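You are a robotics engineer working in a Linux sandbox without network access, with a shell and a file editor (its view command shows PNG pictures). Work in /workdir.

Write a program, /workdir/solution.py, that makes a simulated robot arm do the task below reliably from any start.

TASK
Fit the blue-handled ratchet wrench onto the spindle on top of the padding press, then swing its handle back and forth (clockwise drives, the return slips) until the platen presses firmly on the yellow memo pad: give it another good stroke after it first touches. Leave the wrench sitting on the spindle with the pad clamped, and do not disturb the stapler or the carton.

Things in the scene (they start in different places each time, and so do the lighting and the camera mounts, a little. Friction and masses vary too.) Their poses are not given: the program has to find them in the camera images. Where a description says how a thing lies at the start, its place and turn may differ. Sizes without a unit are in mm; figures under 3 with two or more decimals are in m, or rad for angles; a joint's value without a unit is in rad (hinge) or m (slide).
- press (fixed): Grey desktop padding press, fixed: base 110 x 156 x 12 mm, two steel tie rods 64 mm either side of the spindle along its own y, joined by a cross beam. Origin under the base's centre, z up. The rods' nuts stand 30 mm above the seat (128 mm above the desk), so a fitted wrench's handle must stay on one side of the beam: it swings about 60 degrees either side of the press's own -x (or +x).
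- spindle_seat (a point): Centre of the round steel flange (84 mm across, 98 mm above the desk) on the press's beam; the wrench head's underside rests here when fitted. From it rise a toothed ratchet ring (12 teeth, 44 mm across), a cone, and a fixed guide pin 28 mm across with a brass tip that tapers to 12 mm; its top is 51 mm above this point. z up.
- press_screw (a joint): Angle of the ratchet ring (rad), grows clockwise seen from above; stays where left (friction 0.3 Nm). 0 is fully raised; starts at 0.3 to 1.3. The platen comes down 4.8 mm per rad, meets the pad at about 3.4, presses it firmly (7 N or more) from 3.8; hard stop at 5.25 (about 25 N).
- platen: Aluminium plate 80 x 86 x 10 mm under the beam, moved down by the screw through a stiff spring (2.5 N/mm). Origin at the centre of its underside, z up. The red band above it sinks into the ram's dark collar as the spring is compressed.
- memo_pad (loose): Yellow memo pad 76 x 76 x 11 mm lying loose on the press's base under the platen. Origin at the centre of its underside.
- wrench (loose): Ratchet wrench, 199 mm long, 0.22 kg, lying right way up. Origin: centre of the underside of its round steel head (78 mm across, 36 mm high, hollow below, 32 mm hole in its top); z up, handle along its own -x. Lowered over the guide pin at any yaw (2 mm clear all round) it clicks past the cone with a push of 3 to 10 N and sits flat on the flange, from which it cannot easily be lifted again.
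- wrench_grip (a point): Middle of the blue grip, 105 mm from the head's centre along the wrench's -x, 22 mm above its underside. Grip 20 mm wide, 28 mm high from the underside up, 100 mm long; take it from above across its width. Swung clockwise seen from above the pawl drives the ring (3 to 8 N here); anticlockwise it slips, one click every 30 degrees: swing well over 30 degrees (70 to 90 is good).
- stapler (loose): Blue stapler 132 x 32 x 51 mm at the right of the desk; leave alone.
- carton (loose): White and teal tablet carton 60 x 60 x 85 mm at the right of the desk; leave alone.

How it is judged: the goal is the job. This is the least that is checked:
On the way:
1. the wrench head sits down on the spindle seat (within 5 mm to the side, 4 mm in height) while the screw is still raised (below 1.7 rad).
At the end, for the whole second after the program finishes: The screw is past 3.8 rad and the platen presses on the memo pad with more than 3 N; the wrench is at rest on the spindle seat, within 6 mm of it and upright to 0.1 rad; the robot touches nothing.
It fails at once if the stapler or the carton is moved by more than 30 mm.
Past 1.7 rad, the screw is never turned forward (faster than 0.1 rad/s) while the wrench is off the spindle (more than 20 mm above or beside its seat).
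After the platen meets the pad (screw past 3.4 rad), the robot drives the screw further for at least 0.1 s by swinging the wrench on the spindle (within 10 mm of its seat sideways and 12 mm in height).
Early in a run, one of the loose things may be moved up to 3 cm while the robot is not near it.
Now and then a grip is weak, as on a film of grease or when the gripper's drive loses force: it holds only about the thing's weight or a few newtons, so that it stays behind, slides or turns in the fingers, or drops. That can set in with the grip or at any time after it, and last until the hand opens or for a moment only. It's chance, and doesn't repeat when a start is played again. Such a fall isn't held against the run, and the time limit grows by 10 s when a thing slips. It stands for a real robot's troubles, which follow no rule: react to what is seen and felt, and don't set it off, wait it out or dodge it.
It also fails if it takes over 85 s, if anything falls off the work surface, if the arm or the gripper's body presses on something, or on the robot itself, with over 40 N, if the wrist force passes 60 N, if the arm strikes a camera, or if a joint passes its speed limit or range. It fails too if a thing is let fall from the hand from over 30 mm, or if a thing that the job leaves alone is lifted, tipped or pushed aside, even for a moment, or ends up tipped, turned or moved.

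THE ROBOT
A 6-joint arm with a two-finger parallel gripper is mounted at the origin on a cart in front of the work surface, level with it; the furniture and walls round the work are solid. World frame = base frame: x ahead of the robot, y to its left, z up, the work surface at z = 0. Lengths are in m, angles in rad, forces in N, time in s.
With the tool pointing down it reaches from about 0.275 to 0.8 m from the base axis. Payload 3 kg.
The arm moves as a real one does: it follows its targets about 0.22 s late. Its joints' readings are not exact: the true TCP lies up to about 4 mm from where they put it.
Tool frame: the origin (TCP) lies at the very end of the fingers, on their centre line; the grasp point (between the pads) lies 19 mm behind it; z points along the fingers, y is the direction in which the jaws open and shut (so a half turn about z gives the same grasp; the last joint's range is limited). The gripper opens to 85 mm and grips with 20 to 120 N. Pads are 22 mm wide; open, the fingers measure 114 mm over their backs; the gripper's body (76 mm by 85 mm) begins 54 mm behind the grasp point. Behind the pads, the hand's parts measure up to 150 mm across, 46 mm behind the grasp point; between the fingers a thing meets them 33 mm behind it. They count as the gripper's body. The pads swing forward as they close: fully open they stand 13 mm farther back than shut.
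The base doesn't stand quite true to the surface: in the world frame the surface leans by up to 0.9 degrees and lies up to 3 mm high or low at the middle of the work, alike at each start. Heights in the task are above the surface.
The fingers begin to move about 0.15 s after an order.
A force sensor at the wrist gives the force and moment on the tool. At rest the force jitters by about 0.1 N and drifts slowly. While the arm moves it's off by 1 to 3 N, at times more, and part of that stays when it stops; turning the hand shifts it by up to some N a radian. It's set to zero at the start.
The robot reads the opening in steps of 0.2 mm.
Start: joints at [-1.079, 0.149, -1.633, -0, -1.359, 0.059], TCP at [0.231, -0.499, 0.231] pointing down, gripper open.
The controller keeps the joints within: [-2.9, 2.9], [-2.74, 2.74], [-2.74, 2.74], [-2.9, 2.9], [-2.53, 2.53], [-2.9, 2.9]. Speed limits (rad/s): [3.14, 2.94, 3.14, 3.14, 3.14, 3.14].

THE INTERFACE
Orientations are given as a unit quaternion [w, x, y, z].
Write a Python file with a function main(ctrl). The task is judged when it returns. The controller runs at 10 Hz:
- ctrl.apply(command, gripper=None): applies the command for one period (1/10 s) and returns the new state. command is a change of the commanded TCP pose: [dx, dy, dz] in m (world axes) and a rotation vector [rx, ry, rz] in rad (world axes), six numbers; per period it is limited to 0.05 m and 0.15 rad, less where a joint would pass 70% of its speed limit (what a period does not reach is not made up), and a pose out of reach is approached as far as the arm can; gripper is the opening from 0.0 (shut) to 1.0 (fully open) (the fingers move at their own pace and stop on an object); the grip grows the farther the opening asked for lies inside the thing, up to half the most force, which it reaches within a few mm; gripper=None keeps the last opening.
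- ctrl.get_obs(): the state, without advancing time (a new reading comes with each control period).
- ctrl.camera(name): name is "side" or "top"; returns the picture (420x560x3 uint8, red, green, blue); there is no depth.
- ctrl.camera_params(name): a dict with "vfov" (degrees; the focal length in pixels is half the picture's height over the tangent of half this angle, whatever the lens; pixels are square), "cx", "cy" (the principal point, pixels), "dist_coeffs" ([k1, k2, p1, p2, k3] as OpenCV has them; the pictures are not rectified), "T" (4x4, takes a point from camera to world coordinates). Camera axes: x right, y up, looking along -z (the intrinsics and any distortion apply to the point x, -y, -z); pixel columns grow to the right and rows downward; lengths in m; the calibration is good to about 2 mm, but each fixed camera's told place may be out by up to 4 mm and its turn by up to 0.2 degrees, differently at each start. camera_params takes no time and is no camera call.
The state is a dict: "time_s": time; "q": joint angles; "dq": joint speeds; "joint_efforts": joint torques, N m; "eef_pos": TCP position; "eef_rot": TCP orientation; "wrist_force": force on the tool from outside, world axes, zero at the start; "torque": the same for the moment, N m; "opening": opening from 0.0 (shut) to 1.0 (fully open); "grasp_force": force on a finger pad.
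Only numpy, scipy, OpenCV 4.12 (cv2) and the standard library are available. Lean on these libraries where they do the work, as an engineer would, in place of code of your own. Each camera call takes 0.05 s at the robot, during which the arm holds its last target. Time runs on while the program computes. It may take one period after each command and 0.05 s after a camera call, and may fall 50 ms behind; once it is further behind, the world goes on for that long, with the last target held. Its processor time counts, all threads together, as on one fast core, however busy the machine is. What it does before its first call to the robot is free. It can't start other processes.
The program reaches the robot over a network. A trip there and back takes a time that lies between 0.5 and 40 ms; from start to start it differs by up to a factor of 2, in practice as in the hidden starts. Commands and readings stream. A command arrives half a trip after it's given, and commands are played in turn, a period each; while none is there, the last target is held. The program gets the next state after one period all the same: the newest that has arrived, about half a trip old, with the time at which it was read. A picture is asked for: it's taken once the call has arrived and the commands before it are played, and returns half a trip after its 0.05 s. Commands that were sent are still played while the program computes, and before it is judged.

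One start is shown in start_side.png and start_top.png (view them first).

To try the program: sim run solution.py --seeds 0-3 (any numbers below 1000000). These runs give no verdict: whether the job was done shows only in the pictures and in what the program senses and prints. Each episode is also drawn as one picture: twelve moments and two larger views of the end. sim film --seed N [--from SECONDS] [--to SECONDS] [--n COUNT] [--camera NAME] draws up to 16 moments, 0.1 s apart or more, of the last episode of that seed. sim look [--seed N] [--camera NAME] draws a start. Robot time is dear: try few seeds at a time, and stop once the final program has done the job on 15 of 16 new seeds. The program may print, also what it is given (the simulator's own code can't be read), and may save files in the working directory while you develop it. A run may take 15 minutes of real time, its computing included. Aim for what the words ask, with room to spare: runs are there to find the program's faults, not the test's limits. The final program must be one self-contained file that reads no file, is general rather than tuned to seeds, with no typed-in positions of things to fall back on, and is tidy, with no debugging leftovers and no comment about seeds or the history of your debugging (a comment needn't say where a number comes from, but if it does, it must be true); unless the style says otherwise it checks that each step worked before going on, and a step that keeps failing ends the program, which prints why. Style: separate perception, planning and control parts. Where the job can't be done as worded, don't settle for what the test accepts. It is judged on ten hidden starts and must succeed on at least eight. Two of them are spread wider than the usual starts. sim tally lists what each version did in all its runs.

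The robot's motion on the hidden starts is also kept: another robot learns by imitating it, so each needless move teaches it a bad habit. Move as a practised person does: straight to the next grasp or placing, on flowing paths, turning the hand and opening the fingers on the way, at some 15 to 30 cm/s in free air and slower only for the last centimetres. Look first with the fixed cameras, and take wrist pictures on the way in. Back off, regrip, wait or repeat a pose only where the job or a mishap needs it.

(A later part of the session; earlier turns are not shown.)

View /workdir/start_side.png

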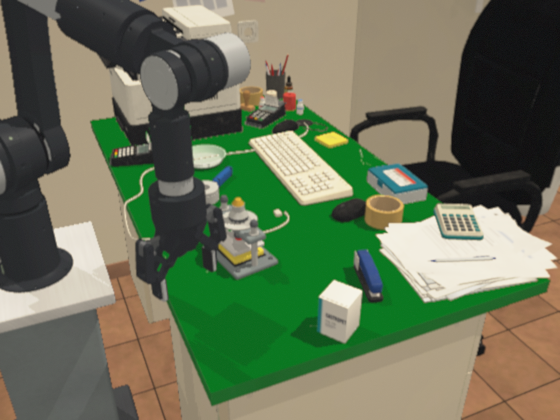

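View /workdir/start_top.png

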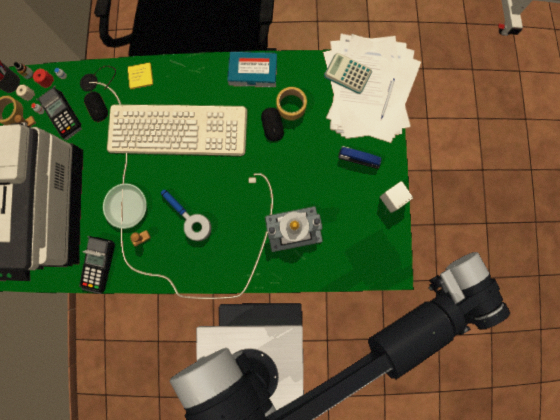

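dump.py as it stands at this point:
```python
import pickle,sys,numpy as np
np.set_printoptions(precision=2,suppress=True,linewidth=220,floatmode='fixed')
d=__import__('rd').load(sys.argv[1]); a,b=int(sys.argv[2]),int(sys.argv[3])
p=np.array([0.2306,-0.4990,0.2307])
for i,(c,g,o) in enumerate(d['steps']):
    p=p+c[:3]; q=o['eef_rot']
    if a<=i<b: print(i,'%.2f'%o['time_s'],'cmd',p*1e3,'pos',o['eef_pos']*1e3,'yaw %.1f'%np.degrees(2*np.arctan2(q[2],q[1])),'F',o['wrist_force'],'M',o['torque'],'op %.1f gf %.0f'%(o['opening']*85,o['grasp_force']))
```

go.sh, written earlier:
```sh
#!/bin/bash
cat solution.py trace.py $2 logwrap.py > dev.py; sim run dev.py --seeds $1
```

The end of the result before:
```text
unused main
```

```bash
cd /workdir && cp solution.py v5.py && sim run solution.py --seeds 4000-4007
```

```text
seed 4000: ran (25.77 s, 0.17 s of it while the program computed)
  peaks (forces smoothed over 0.04 s; joint_speed as a share of its limit): {'wrist_N': 19.15, 'joint_speed': 0.49}
  printed:
    Done: the screw is about 1.2 rad past the platen's first touch.
seed 4001: ran (26.45 s, 0.15 s of it while the program computed)
  peaks (forces smoothed over 0.04 s; joint_speed as a share of its limit): {'wrist_N': 17.41, 'joint_speed': 0.47}
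  printed:
    Done: the screw is about 1.2 rad past the platen's first touch.
seed 4002: ran (25.13 s, 0.16 s of it while the program computed)
  peaks (forces smoothed over 0.04 s; joint_speed as a share of its limit): {'wrist_N': 30.1, 'joint_speed': 0.38}
  printed:
    Done: the screw is about 1.1 rad past the platen's first touch.
seed 4003: ran (28.33 s, 0.13 s of it while the program computed)
  peaks (forces smoothed over 0.04 s; joint_speed as a share of its limit): {'wrist_N': 19.62, 'joint_speed': 0.5}
  printed:
    Done: the screw is about 1.4 rad past the platen's first touch.
seed 4004: ran (25.12 s, 0.12 s of it while the program computed)
  peaks (forces smoothed over 0.04 s; joint_speed as a share of its limit): {'wrist_N': 20.46, 'joint_speed': 0.5}
  printed:
    Done: the screw is about 1.3 rad past the platen's first touch.
seed 4005: ran (24.32 s, 0.06 s of it while the program computed)
  peaks (forces smoothed over 0.04 s; joint_speed as a share of its limit): {'wrist_N': 41.4, 'joint_speed': 0.37}
  printed:
    Done: the screw is about 1.1 rad past the platen's first touch.
seed 4006: ran (34.18 s, 0.15 s of it while the program computed)
  peaks (forces smoothed over 0.04 s; joint_speed as a share of its limit): {'wrist_N': 15.77, 'joint_speed': 0.47}
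  printed:
    Mishap: the wrench has not clicked home.
    Done: the screw is about 1.1 rad past the platen's first touch.
seed 4007: ran (34.88 s, 0.19 s of it while the program computed)
  peaks (forces smoothed over 0.04 s; joint_speed as a share of its limit): {'wrist_N': 14.9, 'joint_speed': 0.47}
  printed:
    Mishap: the wrench has not clicked home.
    Done: the screw is about 1.0 rad past the platen's first touch.
seed 4000 drawn, picture: /workdir/pics/film_95_4000.png
seed 4001 drawn, picture: /workdir/pics/film_95_4001.png
seed 4002 drawn, picture: /workdir/pics/film_95_4002.png
seed 4003 drawn, picture: /workdir/pics/film_95_4003.png
seed 4004 drawn, picture: /workdir/pics/film_95_4004.png
seed 4005 drawn, picture: /workdir/pics/film_95_4005.png
seed 4006 drawn, picture: /workdir/pics/film_95_4006.png
seed 4007 drawn, picture: /workdir/pics/film_95_4007.png
8 run
```

View /workdir/pics/film_95_4005.png

View /workdir/pics/film_95_4006.png

```bash
cd /workdir && cat zf.py; cat trace.py; sim tally | tail -15
```

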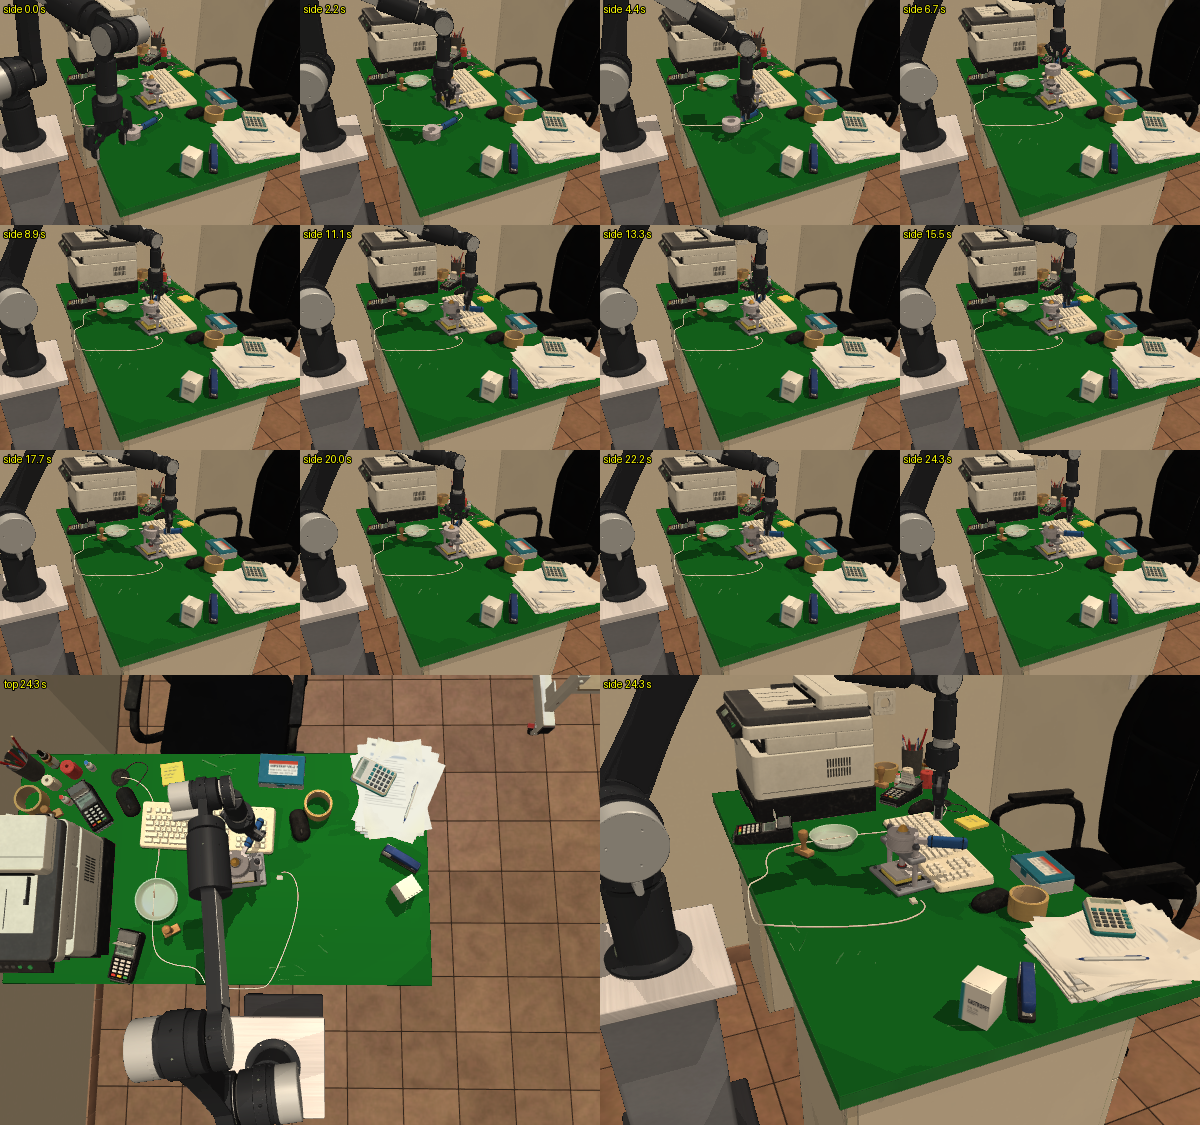

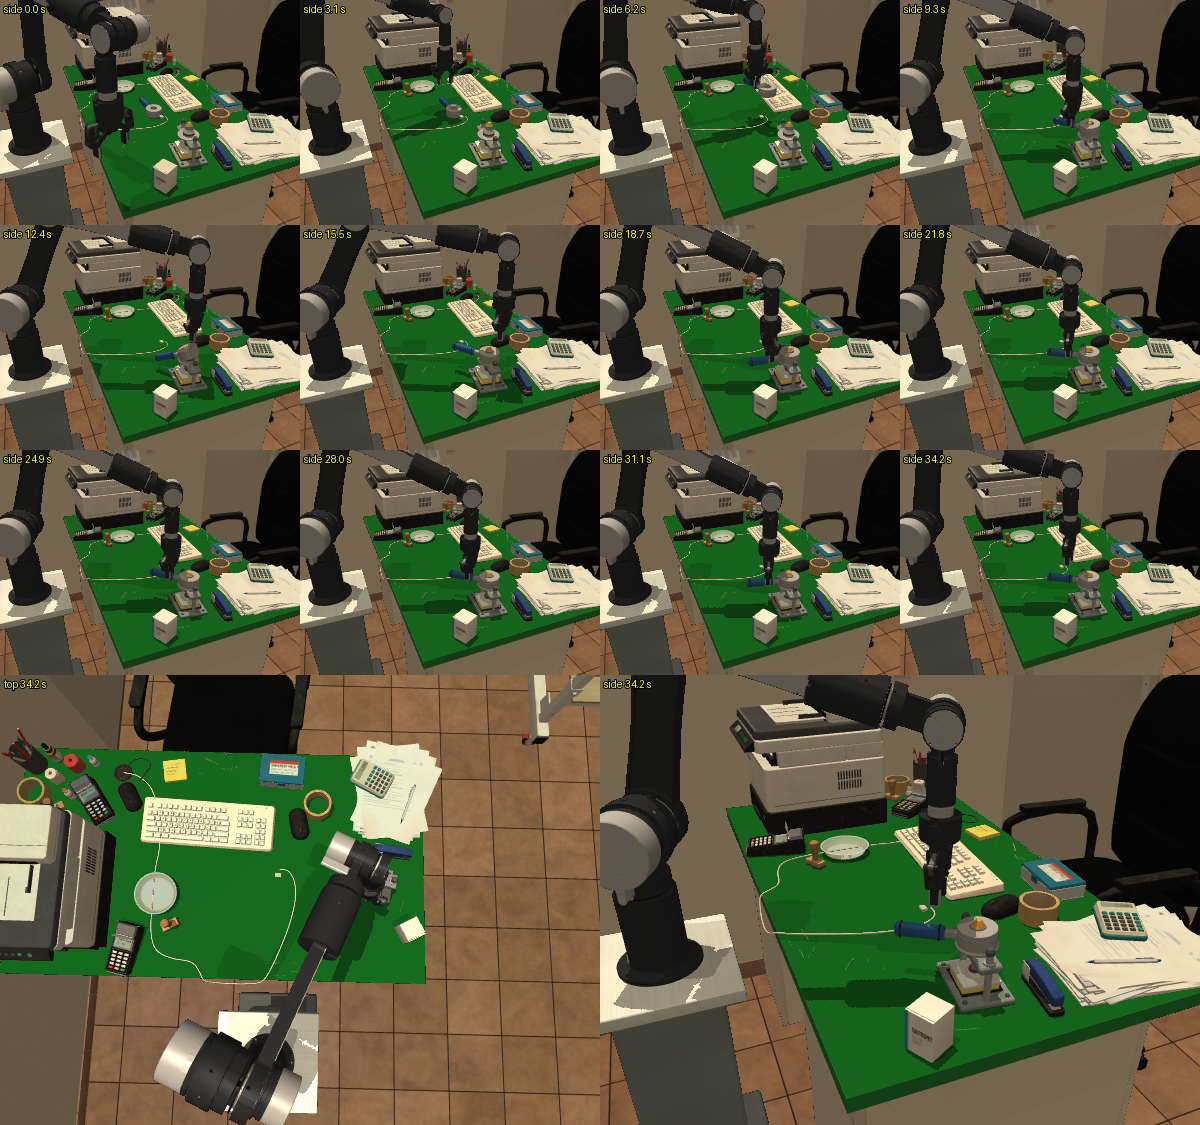

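```text
import cv2,numpy as np,glob,os,sys,subprocess
# seed from to cam x y size ...
A=sys.argv[1:]; R=[]
for i in range(0,len(A),7):
    s,a,b,cam,x,y,w=A[i:i+7]; x,y,w=int(x),int(y),int(w)
    subprocess.run(f'sim film --seed {s} --from {a} --to {b} --n 16 --camera {cam}',shell=True,capture_output=True)
    im=cv2.imread(max(glob.glob(f'/workdir/pics/part_*_{s}.png'),key=os.path.getmtime)); T=[]
    for k in range(16):
        r,c=divmod(k,4); t=cv2.resize(im[r*225+y:r*225+y+w,c*300+x:c*300+x+w],(240,240),interpolation=cv2.INTER_CUBIC)
        cv2.putText(t,f'{s} {float(a)+k*(float(b)-float(a))/15:.1f}',(2,14),0,.5,(0,255,255)); T.append(t)
    R+=[np.hstack(T[:8]),np.hstack(T[8:])]
cv2.imwrite('/workdir/z.png',np.vstack(R))

def _traced(name, show):
    f=globals()[name]
    def g(*a,**k):
        r=f(*a,**k); LOG.put('call',name,LOG.n,[x for x in a if isinstance(x,(np.ndarray,float,Rotation))]); print(name,show(r,*a)); return r
    globals()[name]=g
_wf=wrench_fit; _fits=[]
def wrench_fit(*a,**k):
    r=_wf(*a,**k); _fits.append(round(float(r.max()),2)); return r
def _pop():
    r=list(_fits); _fits.clear(); return r
_traced('find_wrench',lambda r,*a:(r,_pop()))
_traced('find_press',lambda r,*a:r)
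_traced('plan_job',lambda r,*a:(np.array(r),a[3]))
_traced('track_wrench',lambda r,v,w,*a:('top' if v.pose[2,3]>1 else 'side',r[0].xy-w.xy,_pop()))
for _n in ('head_error','hangs_down','sits_flat'): _traced(_n,lambda r,*a:(r,_pop()))
_r=Job.ratchet
def _ratchet(s):
    print('seat gap %.4f'%(s.head()[2]-SEAT_Z),'off',s.head()[:2]-s.press.xy, 'grasp',s.grasp_pose)
    try: _r(s)
    finally:
        print('start %.2f driven %.2f'%(s.screw.start_angle(),s.screw.driven))
        LOG.put('screw',s.screw.strokes,s.screw.driven)
        for k in s.screw.strokes:
            if k: print('   %.2f'%k[-1][1],np.round(np.array(k)[:,2],2))
Job.ratchet=_ratchet
versions 1-19: 36 runs
version 20, solution.py: 10 runs, on seeds 1000-1009; peak wrist force 23 N, highest fall 0 mm, largest shift of a thing to be left alone 0 mm
version 21, dev.py: 1 runs, on seeds 1007; peak wrist force 24 N, highest fall 0 mm, largest shift of a thing to be left alone 0 mm
version 22, dev.py: 1 runs, on seeds 1007; peak wrist force 18 N, highest fall 0 mm, largest shift of a thing to be left alone 0 mm
version 23, dev.py: 1 runs, on seeds 1007; peak wrist force 22 N, highest fall 0 mm, largest shift of a thing to be left alone 0 mm
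version 24, solution.py: 16 runs, on seeds 2000-2015; peak wrist force 22 N, highest fall 4 mm, largest shift of a thing to be left alone 0 mm
version 25, dev.py: 1 runs, on seeds 2014; peak wrist force 18 N, highest fall 0 mm, largest shift of a thing to be left alone 0 mm
version 26, solution.py: 16 runs, on seeds 3000-3015; peak wrist force 62 N, highest fall 0 mm, largest shift of a thing to be left alone 0 mm
version 27, dev.py: 2 runs, on seeds 3008,3015; peak wrist force 21 N, highest fall 0 mm, largest shift of a thing to be left alone 0 mm
version 28, dev.py: 1 runs, on seeds 3012; peak wrist force 20 N, highest fall 0 mm, largest shift of a thing to be left alone 0 mm
version 29, dev.py: 1 runs, on seeds 3015; peak wrist force 20 N, highest fall 4 mm, largest shift of a thing to be left alone 0 mm
version 30, dev.py: 1 runs, on seeds 3015; peak wrist force 20 N, highest fall 0 mm, largest shift of a thing to be left alone 0 mm
version 31, solution.py as it stands: 8 runs, on seeds 4000-4007; peak wrist force 41 N, highest fall 1 mm, largest shift of a thing to be left alone 0 mm
```

```bash
cd /workdir && cat > h.py <<'EOF'

def _stop(s): raise Failure('dev stop')
Job.ratchet=_stop; Job.find_again=_stop; Job.stand_clear=_stop
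EOF
./go.sh 4005-4007 h.py
```

```text
seed 4005: ran (24.29 s, 0.17 s of it while the program computed)
  peaks (forces smoothed over 0.04 s; joint_speed as a share of its limit): {'wrist_N': 42.17, 'joint_speed': 0.29}
  printed:
    log /workdir/data/r30393_18284.pkl
    [0 0.1s] find_press Press(xy=array([0.6196, 0.108 ]), yaw=np.float64(0.11301287726576865))
    [0 0.1s] find_wrench (Wrench(xy=array([ 0.4241, -0.136 ]), heading=np.float64(0.4066932642744148)), [0.85])
    [0 0.2s] plan_job (array([0.4067, 0.    , 0.113 , 0.9159, 0.9159]), np.float64(0.08))
    [12 1.5s] track_wrench ('top', array([0., 0.]), [0.86])
    [17 2.0s] track_wrench ('side', array([0., 0.]), [0.55])
    [22 2.6s] track_wrench ('side', array([0., 0.]), [0.47])
    [47 5.2s] hangs_down (False, [0.54])
    [58 6.5s] head_error ((array([ 0.0026, -0.0051, -0.0005]), np.float32(0.54340714)), [0.56, 0.4])
    [65 7.2s] Mishap: the head does not go over the pin.
    [143 15.1s] track_wrench ('side', array([ 0.0074, -0.0035]), [0.46])
    [143 15.1s] plan_job (array([0.4067, 0.    , 0.113 , 0.9159, 0.9159]), np.float64(0.08))
    [144 15.3s] track_wrench ('top', array([0., 0.]), [0.71])
    [145 15.4s] track_wrench ('side', array([0., 0.]), [0.49])
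    [149 15.9s] track_wrench ('side', array([0., 0.]), [0.48])
    [174 18.5s] hangs_down (False, [0.51])
    [185 19.8s] head_error ((array([ 0.0009, -0.0065, -0.0005]), np.float32(0.5449803)), [0.55, 0.42])
    [216 23.0s] sits_flat (np.True_, [])
    [216 23.0s] Stopped: dev stop.
seed 4006: ran (11.87 s, 0.1 s of it while the program computed)
  peaks (forces smoothed over 0.04 s; joint_speed as a share of its limit): {'wrist_N': 21.83, 'joint_speed': 0.37}
  printed:
    log /workdir/data/r30393_24559.pkl
    [0 0.1s] find_press Press(xy=array([ 0.5719, -0.3115]), yaw=np.float64(-0.12967633299000356))
    [0 0.1s] find_wrench (Wrench(xy=array([0.5738, 0.0392]), heading=np.float64(1.6399459353275092)), [0.78])
    [0 0.2s] plan_job (array([-1.5016,  3.1416,  3.0119,  2.2091, -0.9325]), np.float64(0.08))
    [20 2.3s] track_wrench ('top', array([0., 0.]), [0.51])
    [25 2.9s] track_wrench ('side', array([0., 0.]), [0.6])
    [30 3.5s] track_wrench ('side', array([0., 0.]), [0.52])
    [56 6.2s] hangs_down (False, [0.39])
    [67 7.5s] head_error ((array([-0.0006, -0.0005,  0.0012]), np.float32(0.42411572)), [0.43, 0.32])
    [97 10.6s] sits_flat (np.True_, [])
    [97 10.6s] Stopped: dev stop.
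seed 4007: ran (12.28 s, 0.15 s of it while the program computed)
  peaks (forces smoothed over 0.04 s; joint_speed as a share of its limit): {'wrist_N': 18.56, 'joint_speed': 0.38}
  printed:
    log /workdir/data/r30393_4869.pkl
    [0 0.1s] find_press Press(xy=array([ 0.5744, -0.301 ]), yaw=np.float64(-0.19156561284713888))
    [0 0.1s] find_wrench (Wrench(xy=array([0.5964, 0.1536]), heading=np.float64(1.4282499146305971)), [0.78])
    [0 0.2s] plan_job (array([-1.7133,  3.1416,  2.95  ,  2.1472, -0.9944]), np.float64(0.08))
    [24 2.7s] track_wrench ('top', array([-0.0352,  0.026 ]), [0.28])
    [29 3.3s] track_wrench ('side', array([-0.0193, -0.017 ]), [0.62])
    [34 3.9s] track_wrench ('side', array([0., 0.]), [0.54])
    [63 6.8s] hangs_down (np.False_, [0.19, 0.13, 0.1, 0.08, 0.03])
    [74 8.2s] head_error ((array([-0.0068,  0.002 ,  0.001 ]), np.float32(0.26055852)), [0.27, 0.27])
    [74 8.2s] hangs_down (np.False_, [0.28, 0.11, 0.1, 0.11, 0.1])
    [101 11.0s] sits_flat (np.True_, [])
    [101 11.0s] Stopped: dev stop.
seed 4005 drawn, picture: /workdir/pics/film_98_4005.png
seed 4006 drawn, picture: /workdir/pics/film_98_4006.png
seed 4007 drawn, picture: /workdir/pics/film_98_4007.png
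3 run
```

```bash
cd /workdir && python3 dump.py data/r30393_18284.pkl 25 70 | cut -c1-200; echo; python3 dump.py data/r30393_18284.pkl 184 217 | cut -c1-200
```

```bash
cd /workdir && python3 dump.py data/r30393_24559.pkl 66 98 | cut -c1-200; echo; python3 dump.py data/r30393_4869.pkl 73 102 | cut -c1-200; cat pics.py
```

```text
25 3.02 cmd [ 497.62 -104.34   11.53] pos [ 499.96 -104.55   32.12] yaw 23.3 F [ 1.02  0.65 -0.62] M [-0.01 -0.00  0.01] op 50.1 gf 0
26 3.12 cmd [ 497.62 -104.34   10.96] pos [ 498.64 -104.35   21.77] yaw 23.3 F [ 0.10  0.38 -0.41] M [ 0.00 -0.00  0.00] op 50.1 gf 0
27 3.22 cmd [ 497.62 -104.34   10.96] pos [ 498.09 -104.28   16.04] yaw 23.3 F [ 0.49  0.48 -0.19] M [-0.01  0.00  0.01] op 50.1 gf 0
28 3.32 cmd [ 497.62 -104.34   10.96] pos [ 498.07 -104.27   13.62] yaw 23.3 F [ 0.42  1.07 -0.45] M [-0.00  0.02  0.01] op 50.1 gf 0
29 3.42 cmd [ 497.62 -104.34   10.96] pos [ 498.15 -104.29   12.74] yaw 23.3 F [ 0.49  0.88 -0.13] M [-0.02 -0.01  0.02] op 50.1 gf 0
30 3.52 cmd [ 497.62 -104.34   13.96] pos [ 498.09 -104.28   12.28] yaw 23.3 F [ 0.45  0.76 -0.28] M [-0.01 -0.01  0.01] op 47.6 gf 0
31 3.62 cmd [ 497.62 -104.34   13.96] pos [ 498.07 -104.28   12.25] yaw 23.3 F [ 0.49  0.66 -0.15] M [-0.01  0.00  0.01] op 33.0 gf 0
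32 3.72 cmd [ 497.62 -104.34   13.96] pos [ 498.21 -104.33   12.45] yaw 23.3 F [-3.67  1.19 18.59] M [ 0.24  0.67 -0.35] op 18.7 gf 54
33 3.82 cmd [ 497.62 -104.34   14.57] pos [ 498.32 -104.37   12.47] yaw 23.4 F [ 3.32 -0.86 18.38] M [-0.21 -0.47  0.15] op 18.5 gf 61
34 3.92 cmd [ 497.62 -104.34   18.64] pos [ 498.33 -104.36   12.48] yaw 23.4 F [ 3.31 -0.73 18.34] M [-0.21 -0.47  0.16] op 18.5 gf 61
35 4.02 cmd [ 497.62 -104.34   28.70] pos [ 498.21 -104.32   12.53] yaw 23.3 F [ 2.40 -0.02  3.72] M [-0.07 -0.28  0.07] op 18.5 gf 59
36 4.12 cmd [ 497.62 -104.34   45.69] pos [ 495.75 -103.93   14.85] yaw 23.3 F [ 1.19  0.89 -3.73] M [ 0.05 -0.10 -0.00] op 18.5 gf 59
37 4.22 cmd [ 497.62 -104.34   68.67] pos [ 493.27 -103.57   23.45] yaw 23.3 F [-0.11  0.36 -4.28] M [ 0.03 -0.12  0.02] op 18.5 gf 59
38 4.32 cmd [ 497.62 -104.34   95.11] pos [ 492.89 -103.53   39.25] yaw 23.3 F [ 2.10  1.19 -3.76] M [ 0.04 -0.08 -0.01] op 18.5 gf 59
39 4.42 cmd [ 497.97 -103.78  121.71] pos [ 494.30 -103.74   60.35] yaw 23.3 F [ 1.97  0.34 -3.69] M [ 0.02 -0.11  0.02] op 18.5 gf 59
40 4.52 cmd [ 500.29 -100.04  145.13] pos [ 495.00 -103.82   84.21] yaw 23.3 F [ 0.51 -0.76 -2.34] M [ 0.04 -0.10  0.00] op 18.5 gf 59
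41 4.62 cmd [506.02 -90.78 162.73] pos [ 496.03 -103.70  109.03] yaw 23.4 F [ 1.14 -0.72 -2.45] M [ 0.00 -0.07  0.01] op 18.5 gf 59
42 4.72 cmd [515.68 -75.15 173.41] pos [ 498.79 -100.46  132.06] yaw 23.8 F [ 0.36 -0.80 -1.54] M [-0.02 -0.06  0.01] op 18.5 gf 59
43 4.82 cmd [528.77 -54.01 177.94] pos [504.20 -92.64 150.76] yaw 24.7 F [-0.26 -0.02 -1.49] M [-0.02 -0.05  0.01] op 18.5 gf 59
44 4.92 cmd [543.82 -29.69 178.73] pos [513.28 -79.42 165.40] yaw 26.2 F [ 0.81 -0.79 -2.32] M [-0.01 -0.02  0.01] op 18.5 gf 59
45 5.02 cmd [559.22  -4.80 178.73] pos [526.03 -61.33 176.50] yaw 28.2 F [ 1.59  0.87 -1.78] M [ 0.01 -0.07  0.01] op 18.5 gf 59
46 5.12 cmd [584.48  36.01 178.73] pos [539.86 -39.80 180.70] yaw 30.5 F [ 1.30  0.92 -1.82] M [-0.01 -0.04 -0.01] op 18.5 gf 59
47 5.29 cmd [600.80  62.39 178.73] pos [569.58   6.24 182.86] yaw 35.3 F [-0.96  2.27 -2.54] M [ 0.13 -0.15  0.00] op 18.5 gf 59
48 5.39 cmd [616.20  87.27 178.73] pos [582.38  27.95 182.71] yaw 37.7 F [ 1.08  0.11 -3.10] M [ 0.05 -0.05  0.00] op 18.5 gf 59
49 5.49 cmd [631.51 112.02 178.73] pos [596.45  50.43 183.33] yaw 40.1 F [-1.00 -1.07 -4.34] M [ 0.03 -0.06  0.01] op 18.5 gf 59
50 5.59 cmd [645.54 134.69 178.73] pos [611.65  74.68 183.84] yaw 42.6 F [ 0.17  1.37 -3.06] M [ 0.06 -0.07  0.01] op 18.5 gf 59
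51 5.69 cmd [656.61 152.58 178.73] pos [626.66  98.63 184.01] yaw 45.1 F [ 0.49  1.48 -2.35] M [ 0.08 -0.08  0.01] op 18.5 gf 59
52 5.79 cmd [663.81 164.22 178.73] pos [640.38 120.98 183.91] yaw 47.5 F [ 0.46  1.98 -2.27] M [ 0.09 -0.09 -0.00] op 18.5 gf 59
53 5.89 cmd [667.29 169.83 178.73] pos [651.58 139.69 183.58] yaw 49.4 F [ 0.50  1.84 -3.11] M [ 0.12 -0.09  0.01] op 18.5 gf 59
54 5.99 cmd [668.16 171.24 178.73] pos [659.45 153.29 183.07] yaw 50.8 F [-0.51  0.92 -3.03] M [ 0.12 -0.10  0.02] op 18.5 gf 59
55 6.09 cmd [668.18 171.27 178.73] pos [664.06 161.91 182.36] yaw 51.7 F [ 0.57  1.56 -2.03] M [ 0.12 -0.08 -0.02] op 18.5 gf 59
56 6.19 cmd [668.18 171.27 178.73] pos [666.31 166.63 181.17] yaw 52.1 F [ 0.25  1.45 -3.43] M [ 0.09 -0.06 -0.01] op 18.5 gf 59
57 6.29 cmd [668.18 171.27 178.73] pos [667.25 168.72 180.26] yaw 52.3 F [ 0.16  0.94 -2.24] M [ 0.07 -0.06 -0.00] op 18.5 gf 59
58 6.61 cmd [667.94 171.74 178.26] pos [668.08 170.56 179.49] yaw 52.5 F [-0.32  0.79 -2.03] M [-0.02  0.05  0.00] op 18.2 gf 66
59 6.71 cmd [666.89 173.84 175.32] pos [668.08 170.82 179.33] yaw 52.5 F [-0.07  1.01 -2.62] M [ 0.04 -0.06  0.01] op 18.2 gf 66
60 6.81 cmd [665.83 175.94 168.87] pos [667.84 171.59 179.11] yaw 52.6 F [-0.01  0.62 -2.37] M [ 0.05 -0.06  0.00] op 18.2 gf 66
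61 6.91 cmd [665.59 176.41 159.93] pos [667.70 173.32 178.45] yaw 52.6 F [ 0.24  1.00 -2.30] M [ 0.04 -0.03 -0.01] op 18.2 gf 66
62 7.01 cmd [665.59 176.41 150.54] pos [668.49 175.27 173.75] yaw 52.6 F [ 0.87 -0.88  0.39] M [-0.52  0.06  0.09] op 18.2 gf 66
63 7.11 cmd [665.59 176.41 141.60] pos [666.97 175.35 165.02] yaw 52.6 F [-0.33 -3.78  7.93] M [-1.73  0.59  0.25] op 18.2 gf 67
64 7.21 cmd [666.98 175.40 164.98] pos [666.38 175.31 155.97] yaw 52.5 F [ 0.65 -1.16 -4.06] M [-0.01 -0.14  0.05] op 18.2 gf 66
65 7.31 cmd [666.98 175.40 165.63] pos [666.16 175.38 152.07] yaw 52.5 F [-0.11 -0.65 -1.73] M [-0.21  0.09  0.01] op 18.2 gf 66
66 7.41 cmd [666.98 175.40 169.94] pos [664.56 174.92 152.79] yaw 52.5 F [-0.27 -0.03 -3.48] M [-0.13  0.06  0.00] op 18.2 gf 66
67 7.51 cmd [666.98 175.40 180.48] pos [664.38 174.88 156.76] yaw 52.5 F [ 0.12  0.51 -3.20] M [-0.12  0.06  0.02] op 18.2 gf 66
68 7.61 cmd [666.98 175.40 197.95] pos [665.44 175.23 164.56] yaw 52.5 F [-0.50  0.43 -3.58] M [-0.03  0.01 -0.01] op 18.2 gf 66
69 7.71 cmd [666.98 175.40 220.95] pos [666.30 175.52 177.39] yaw 52.6 F [ 0.45  0.44 -4.03] M [ 0.07 -0.06  0.00] op 18.2 gf 66

184 19.60 cmd [668.18 171.27 178.74] pos [667.42 168.10 180.23] yaw 52.2 F [ 0.46  1.21 -3.02] M [ 0.09 -0.06  0.00] op 18.5 gf 58
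185 19.91 cmd [668.09 171.86 178.28] pos [668.12 170.61 179.56] yaw 52.4 F [ 0.33  0.89 -2.58] M [ 0.06 -0.06  0.00] op 18.5 gf 58
186 20.01 cmd [667.71 174.52 175.33] pos [668.13 170.91 179.36] yaw 52.5 F [ 0.32  1.02 -2.58] M [ 0.05 -0.06 -0.01] op 18.5 gf 58
187 20.11 cmd [667.33 177.18 168.88] pos [667.79 171.81 178.66] yaw 52.5 F [ 0.38  0.81 -2.59] M [ 0.05 -0.07 -0.00] op 18.5 gf 58
188 20.21 cmd [667.24 177.77 159.94] pos [667.24 173.61 176.98] yaw 52.6 F [-0.21  1.37 -2.38] M [ 0.06 -0.01 -0.01] op 18.5 gf 58
189 20.31 cmd [667.24 177.77 150.54] pos [669.55 176.39 173.67] yaw 52.6 F [ 0.80  1.25 -2.01] M [ 0.08 -0.10 -0.00] op 18.5 gf 58
190 20.41 cmd [667.24 177.77 141.61] pos [669.40 177.50 165.31] yaw 52.6 F [-0.32  0.34 -2.42] M [ 0.08 -0.06  0.00] op 18.5 gf 58
191 20.51 cmd [667.24 177.77 135.16] pos [668.07 177.54 154.90] yaw 52.5 F [-0.06  0.36 -3.37] M [ 0.06 -0.05 -0.01] op 18.5 gf 58
192 20.61 cmd [667.24 177.77 132.16] pos [667.43 177.40 145.89] yaw 52.5 F [-0.27 -0.06 -3.80] M [ 0.00 -0.03  0.02] op 18.5 gf 58
193 20.71 cmd [667.24 177.77 129.16] pos [667.22 177.28 139.11] yaw 52.5 F [-0.33 -0.29 -2.19] M [-0.11  0.07  0.02] op 18.5 gf 58
194 20.81 cmd [667.24 177.77 126.16] pos [667.31 177.32 134.71] yaw 52.5 F [-0.56  0.45 -1.66] M [-0.16  0.17 -0.01] op 18.5 gf 58
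195 20.91 cmd [667.24 177.77 123.16] pos [667.48 177.34 131.58] yaw 52.5 F [-0.62 -0.00  0.78] M [-0.39  0.29  0.01] op 18.5 gf 59
196 21.01 cmd [667.24 177.77 120.50] pos [667.62 177.36 128.61] yaw 52.5 F [-0.19 -1.00  2.51] M [-0.55  0.36  0.03] op 18.5 gf 59
197 21.11 cmd [667.24 177.77 118.50] pos [667.64 177.32 125.55] yaw 52.5 F [-0.16 -1.47  4.88] M [-0.89  0.39  0.14] op 18.5 gf 59
198 21.21 cmd [667.24 177.77 117.42] pos [667.54 177.36 123.11] yaw 52.5 F [-0.92  0.00  8.62] M [-0.83  0.90 -0.05] op 18.5 gf 59
199 21.31 cmd [667.24 177.77 117.25] pos [667.12 177.19 121.12] yaw 52.4 F [-2.06 -0.16  7.48] M [-0.78  1.01 -0.13] op 18.5 gf 59
200 21.41 cmd [667.17 177.75 117.11] pos [666.76 177.11 118.69] yaw 52.4 F [-2.95  0.02 -1.15] M [-0.21  0.73 -0.18] op 18.5 gf 59
201 21.51 cmd [666.96 177.71 115.91] pos [666.72 177.12 117.34] yaw 52.4 F [-3.25 -0.10 -2.22] M [-0.12  0.64 -0.19] op 18.5 gf 59
202 21.61 cmd [666.70 177.67 114.85] pos [666.75 177.11 117.02] yaw 52.4 F [-3.92  0.07 -1.65] M [-0.19  0.80 -0.23] op 18.5 gf 59
203 21.71 cmd [666.34 177.62 113.98] pos [666.77 177.19 116.50] yaw 52.4 F [-3.91  0.25 -1.58] M [-0.21  0.75 -0.19] op 18.5 gf 59
204 21.81 cmd [665.98 177.59 113.18] pos [666.79 177.49 115.72] yaw 52.4 F [-3.40  0.64 -1.88] M [-0.13  0.62 -0.17] op 18.5 gf 59
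205 21.91 cmd [665.70 177.59 112.29] pos [666.71 177.46 114.92] yaw 52.4 F [-1.92  0.47 -1.99] M [-0.17  0.41 -0.12] op 18.5 gf 59
206 22.01 cmd [665.66 177.59 111.29] pos [666.55 177.41 114.07] yaw 52.4 F [-1.02 -0.04 -2.44] M [-0.17  0.20 -0.03] op 18.5 gf 59
207 22.11 cmd [665.66 177.59 110.29] pos [666.43 177.34 113.36] yaw 52.4 F [-0.31 -0.35 -2.29] M [-0.19  0.11  0.02] op 18.5 gf 59
208 22.21 cmd [665.66 177.59 109.29] pos [666.14 177.68 112.66] yaw 52.5 F [-0.35 -0.19 -2.21] M [-0.15  0.13 -0.00] op 18.5 gf 59
209 22.31 cmd [665.66 177.59 108.29] pos [665.95 178.06 111.72] yaw 52.5 F [-1.70 -1.23  9.10] M [-0.51  0.28 -0.15] op 18.5 gf 60
210 22.41 cmd [665.66 177.59 114.67] pos [666.00 178.08 111.57] yaw 52.5 F [-3.75 -0.85 14.79] M [-0.48  0.84 -0.17] op 18.5 gf 61
211 22.51 cmd [665.66 177.59 114.67] pos [665.99 179.15 110.69] yaw 53.0 F [ -5.81 -11.16  41.56] M [-2.89  1.60 -0.28] op 18.5 gf 65
212 22.61 cmd [665.66 177.59 111.65] pos [665.50 180.81 111.28] yaw 53.0 F [-2.03 -8.78 23.01] M [-2.25  0.74  0.18] op 18.5 gf 63
213 22.71 cmd [665.66 177.59 111.65] pos [665.19 181.84 111.22] yaw 52.9 F [0.16 0.67 0.41] M [-0.05  0.04 -0.01] op 21.0 gf 0
214 22.81 cmd [666.56 178.77 111.65] pos [663.28 183.30 107.58] yaw 52.9 F [ 0.90  0.64 -1.23] M [-0.10 -0.02 -0.01] op 24.9 gf 0
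215 22.91 cmd [666.56 178.77 111.65] pos [663.13 181.52 109.10] yaw 52.5 F [-0.20  0.64 -0.34] M [-0.10  0.06 -0.00] op 24.9 gf 0
```

```text
66 7.25 cmd [ 524.33 -247.34  178.74] pos [ 525.46 -242.09  181.36] yaw -53.4 F [-0.42 -0.04 -2.28] M [0.05 0.05 0.00] op 18.5 gf 61
67 7.57 cmd [ 524.38 -247.29  178.27] pos [ 524.46 -246.97  179.53] yaw -53.4 F [ 0.10  0.21 -1.98] M [0.07 0.04 0.01] op 18.5 gf 61
68 7.67 cmd [ 524.64 -247.09  175.33] pos [ 524.39 -247.33  179.35] yaw -53.4 F [-0.29  0.27 -2.03] M [0.08 0.05 0.01] op 18.5 gf 61
69 7.77 cmd [ 524.89 -246.88  168.87] pos [ 524.27 -247.36  178.81] yaw -53.4 F [ 0.09  0.65 -2.04] M [0.07 0.04 0.01] op 18.5 gf 61
70 7.87 cmd [ 524.95 -246.83  159.94] pos [ 524.20 -247.31  177.37] yaw -53.4 F [-0.48  0.44 -2.00] M [ 0.10  0.09 -0.00] op 18.5 gf 61
71 7.97 cmd [ 524.95 -246.83  150.54] pos [ 526.91 -248.44  174.08] yaw -53.4 F [ 0.98 -0.29 -1.92] M [0.05 0.01 0.00] op 18.5 gf 61
72 8.07 cmd [ 524.95 -246.83  141.61] pos [ 526.89 -248.42  165.80] yaw -53.4 F [ 0.16  0.11 -1.58] M [0.07 0.05 0.01] op 18.5 gf 60
73 8.17 cmd [ 524.95 -246.83  135.16] pos [ 525.59 -247.91  155.57] yaw -53.5 F [ 0.43 -0.77 -2.57] M [ 0.07  0.05 -0.01] op 18.5 gf 60
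74 8.27 cmd [ 524.95 -246.83  132.16] pos [ 525.07 -247.72  146.48] yaw -53.5 F [ 0.35 -0.17 -2.14] M [0.06 0.05 0.01] op 18.5 gf 60
75 8.37 cmd [ 524.95 -246.83  129.16] pos [ 524.88 -247.62  139.66] yaw -53.5 F [ 0.22  0.19 -3.01] M [0.07 0.04 0.01] op 18.5 gf 60
76 8.47 cmd [ 524.95 -246.83  126.16] pos [ 524.82 -247.63  135.03] yaw -53.5 F [-0.19 -0.39 -2.09] M [ 0.07  0.05 -0.00] op 18.5 gf 60
77 8.57 cmd [ 524.95 -246.83  123.16] pos [ 524.96 -247.69  131.61] yaw -53.5 F [-0.33  0.24 -2.67] M [ 0.08  0.04 -0.01] op 18.5 gf 60
78 8.67 cmd [ 524.95 -246.83  120.16] pos [ 524.96 -247.70  128.38] yaw -53.5 F [-0.05  0.36 -2.22] M [0.07 0.04 0.00] op 18.5 gf 60
79 8.77 cmd [ 524.95 -246.83  117.16] pos [ 525.04 -247.75  125.29] yaw -53.5 F [ 0.13 -0.75 -0.81] M [-0.19 -0.13 -0.01] op 18.5 gf 61
80 8.87 cmd [ 524.95 -246.83  114.45] pos [ 525.28 -247.84  122.41] yaw -53.5 F [0.45 0.06 0.36] M [-0.12 -0.18  0.03] op 18.5 gf 61
81 8.97 cmd [ 524.95 -246.83  112.31] pos [ 525.69 -247.84  120.27] yaw -53.5 F [-2.87  1.46 11.64] M [-0.40 -0.01 -0.14] op 18.5 gf 62
82 9.07 cmd [ 524.84 -246.77  112.82] pos [ 525.42 -247.36  117.44] yaw -53.5 F [0.77 1.07 0.58] M [ 0.07 -0.26  0.11] op 18.5 gf 61
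83 9.17 cmd [ 524.84 -246.77  111.77] pos [ 524.85 -247.09  114.16] yaw -53.5 F [ 0.78 -1.03 -1.93] M [-0.08 -0.11 -0.00] op 18.5 gf 61
84 9.27 cmd [ 524.84 -246.77  110.77] pos [ 524.71 -247.03  113.07] yaw -53.5 F [ 0.82 -0.84 -1.85] M [-0.14 -0.09 -0.01] op 18.5 gf 60
85 9.37 cmd [ 524.84 -246.77  109.77] pos [ 524.86 -247.09  112.53] yaw -53.5 F [ 0.42 -0.13 -1.59] M [ 0.00 -0.09  0.03] op 18.5 gf 60
86 9.47 cmd [ 524.84 -246.77  108.77] pos [ 524.88 -247.10  111.71] yaw -53.5 F [ 0.48  0.03 -1.60] M [ 0.06 -0.09  0.04] op 18.5 gf 61
87 9.57 cmd [ 524.84 -246.77  107.77] pos [ 524.84 -247.09  110.69] yaw -53.5 F [ 0.62  0.35 -1.69] M [ 0.05 -0.09  0.03] op 18.5 gf 61
88 9.67 cmd [ 524.84 -246.77  106.77] pos [ 524.86 -247.08  109.70] yaw -53.5 F [ 0.69  0.55 -1.51] M [ 0.05 -0.10  0.05] op 18.5 gf 61
89 9.77 cmd [ 524.84 -246.77  105.77] pos [ 524.90 -247.13  108.76] yaw -53.5 F [0.05 0.20 0.08] M [-0.06 -0.11  0.02] op 18.5 gf 61
90 9.87 cmd [ 524.84 -246.77  104.77] pos [ 525.04 -247.17  108.27] yaw -53.5 F [-1.57  2.08  8.76] M [0.08 0.06 0.03] op 18.5 gf 62
91 9.97 cmd [ 524.84 -246.77  111.20] pos [ 525.15 -247.19  108.00] yaw -53.5 F [-2.43  3.35 14.37] M [0.16 0.12 0.02] op 18.5 gf 62
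92 10.07 cmd [ 524.84 -246.77  111.20] pos [ 525.19 -247.22  107.53] yaw -53.1 F [-0.58 -4.36 15.78] M [-1.52 -0.55 -0.13] op 18.5 gf 63
93 10.17 cmd [ 524.84 -246.77  108.47] pos [ 525.49 -246.05  108.57] yaw -53.2 F [-0.29 -1.43  6.71] M [-0.81 -0.49 -0.12] op 18.5 gf 62
94 10.27 cmd [ 524.84 -246.77  108.47] pos [ 525.26 -245.64  108.06] yaw -53.2 F [-0.76 -0.30  2.37] M [-0.11 -0.04 -0.06] op 20.1 gf 6
95 10.37 cmd [ 525.52 -246.90  108.47] pos [ 524.12 -244.75  105.85] yaw -53.2 F [-0.40  0.38 -0.67] M [-0.06 -0.05  0.01] op 24.9 gf 0
96 10.47 cmd [ 525.52 -246.90  108.47] pos [ 524.29 -245.54  104.81] yaw -53.6 F [0.15 0.48 0.57] M [-0.04 -0.08  0.00] op 24.9 gf 0

73 7.93 cmd [ 530.92 -234.00  178.75] pos [ 532.11 -228.83  181.63] yaw -57.0 F [ 0.08  0.24 -3.48] M [ 0.04  0.04 -0.02] op 18.5 gf 61
74 8.28 cmd [ 531.54 -234.18  178.29] pos [ 531.06 -233.79  179.52] yaw -57.0 F [ 0.16  0.25 -2.56] M [ 0.04  0.04 -0.02] op 18.5 gf 61
75 8.38 cmd [ 534.34 -235.01  175.34] pos [ 531.13 -234.13  179.39] yaw -57.0 F [ 0.21 -0.04 -2.38] M [ 0.05  0.05 -0.02] op 18.5 gf 61
76 8.48 cmd [ 537.14 -235.83  168.88] pos [ 531.70 -234.39  178.69] yaw -57.0 F [-0.15  0.34 -2.23] M [0.04 0.05 0.01] op 18.5 gf 61
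77 8.58 cmd [ 537.76 -236.01  159.95] pos [ 532.47 -234.70  176.15] yaw -57.0 F [ 0.84  0.25 -2.01] M [ 0.06  0.03 -0.02] op 18.5 gf 61
78 8.68 cmd [ 537.76 -236.01  150.55] pos [ 534.69 -235.50  170.75] yaw -57.0 F [ 1.06  1.04 -2.70] M [ 0.07  0.05 -0.01] op 18.5 gf 61
79 8.78 cmd [ 537.76 -236.01  141.62] pos [ 538.41 -236.90  164.93] yaw -57.0 F [ 0.62  0.20 -2.37] M [0.07 0.04 0.00] op 18.5 gf 61
80 8.88 cmd [ 537.76 -236.01  135.16] pos [ 540.51 -237.74  157.90] yaw -57.0 F [ 0.28  0.01 -2.20] M [ 0.04 -0.00  0.00] op 18.5 gf 61
81 8.98 cmd [ 538.38 -236.39  132.16] pos [ 539.34 -237.28  148.12] yaw -57.0 F [ 0.18  0.91 -3.38] M [0.07 0.04 0.00] op 18.5 gf 61
82 9.08 cmd [ 538.38 -236.39  129.16] pos [ 538.38 -236.94  140.31] yaw -57.0 F [-0.53 -0.37 -3.01] M [0.08 0.05 0.00] op 18.5 gf 61
83 9.18 cmd [ 538.38 -236.39  126.16] pos [ 538.46 -236.97  135.44] yaw -57.0 F [-0.24 -0.19 -3.05] M [ 0.06  0.04 -0.00] op 18.5 gf 61
84 9.28 cmd [ 538.38 -236.39  123.16] pos [ 538.61 -237.06  131.80] yaw -57.0 F [-0.04  0.37 -2.29] M [0.06 0.03 0.00] op 18.5 gf 61
85 9.38 cmd [ 538.38 -236.39  120.16] pos [ 538.59 -237.04  128.50] yaw -57.0 F [-0.15  0.06 -2.60] M [ 0.07  0.03 -0.00] op 18.5 gf 61
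86 9.48 cmd [ 538.38 -236.39  117.16] pos [ 538.60 -237.08  125.35] yaw -57.0 F [ 0.42 -0.61 -1.91] M [-0.21 -0.10 -0.01] op 18.5 gf 61
87 9.58 cmd [ 538.38 -236.39  114.45] pos [ 538.85 -237.20  122.45] yaw -57.0 F [ 0.32 -1.04 -1.20] M [-0.24 -0.14 -0.01] op 18.5 gf 61
88 9.68 cmd [ 538.38 -236.39  112.30] pos [ 538.79 -236.98  119.56] yaw -57.0 F [0.49 0.57 0.45] M [ 0.01 -0.22  0.08] op 18.5 gf 61
89 9.78 cmd [ 538.38 -236.39  110.74] pos [ 538.60 -236.75  116.46] yaw -57.0 F [ 0.73  0.21 -2.46] M [ 0.06 -0.12  0.05] op 18.5 gf 61
90 9.88 cmd [ 538.38 -236.39  109.74] pos [ 538.30 -236.63  113.80] yaw -57.0 F [ 0.71 -0.81 -2.98] M [-0.09 -0.09  0.01] op 18.5 gf 61
91 9.98 cmd [ 538.38 -236.39  108.74] pos [ 538.30 -236.62  112.05] yaw -57.0 F [ 0.44  0.26 -2.14] M [ 0.02 -0.08  0.02] op 18.5 gf 61
92 10.08 cmd [ 538.38 -236.39  107.74] pos [ 538.33 -236.62  110.82] yaw -57.0 F [ 0.62  1.10 -2.20] M [ 0.09 -0.07  0.04] op 18.5 gf 61
93 10.18 cmd [ 538.38 -236.39  106.74] pos [ 538.40 -236.67  109.81] yaw -57.0 F [ 0.54  1.31 -1.25] M [ 0.06 -0.09  0.06] op 18.5 gf 61
94 10.28 cmd [ 538.38 -236.39  105.74] pos [ 538.58 -236.75  109.00] yaw -57.0 F [-0.13  1.94  1.04] M [ 0.02 -0.15  0.05] op 18.5 gf 61
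95 10.38 cmd [ 538.38 -236.39  104.88] pos [ 538.79 -236.81  108.28] yaw -57.0 F [-0.61  2.59  3.20] M [ 0.00 -0.24  0.05] op 18.5 gf 62
96 10.48 cmd [ 538.38 -236.39  104.29] pos [ 538.91 -236.83  107.86] yaw -57.0 F [-2.73  4.46 15.15] M [0.33 0.01 0.06] op 18.5 gf 63
97 10.58 cmd [ 538.38 -236.39  108.80] pos [ 538.98 -236.88  107.84] yaw -57.0 F [-3.65  5.20 17.48] M [0.43 0.21 0.07] op 18.5 gf 64
98 10.68 cmd [ 538.38 -236.39  108.80] pos [ 539.03 -236.87  107.69] yaw -57.0 F [2.90 2.78 2.28] M [ 0.37 -0.49  0.10] op 20.1 gf 8
99 10.78 cmd [ 538.89 -236.79  108.80] pos [ 538.84 -236.83  107.52] yaw -57.0 F [0.02 0.45 0.24] M [ 0.01 -0.03 -0.00] op 24.9 gf 0
100 10.88 cmd [ 538.89 -236.79  108.80] pos [ 537.97 -236.53  106.59] yaw -57.0 F [ 0.18 -0.18  0.13] M [-0.02 -0.01 -0.01] op 24.9 gf 0
from perc import *
import pickle,sys
d=__import__('rd').load(sys.argv[1]); cam=sys.argv[2]; a,b=int(sys.argv[3]),int(sys.argv[4]); K=int(sys.argv[5]) if len(sys.argv)>5 else 3
fix=len(sys.argv)>6
p=find_press(View(d['pics'][0][2],d['params']['top']))[0]
T=[]
for n,i,im,o in d['pics']:
    if n!=cam or not a<=i<b: continue
    v=View(im,d['params'][n]); u=v.project(np.r_[p,.1] if fix else o['eef_pos']).astype(int)+100
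    h=180//K
    t=cv2.resize(np.pad(im,((100,100),(100,100),(0,0)))[max(u[1]-h,0):max(u[1]-h,0)+2*h,u[0]-h:u[0]+h,::-1],(360,360),interpolation=cv2.INTER_CUBIC); cv2.putText(t,str(i),(2,14),0,.55,(0,255,255)); T.append(t)
T=T[:25]
while len(T)%5: T.append(T[0]*0)
cv2.imwrite(f'z_{cam}.png',np.vstack([np.hstack(T[i:i+5]) for i in range(0,len(T),5)]))
```

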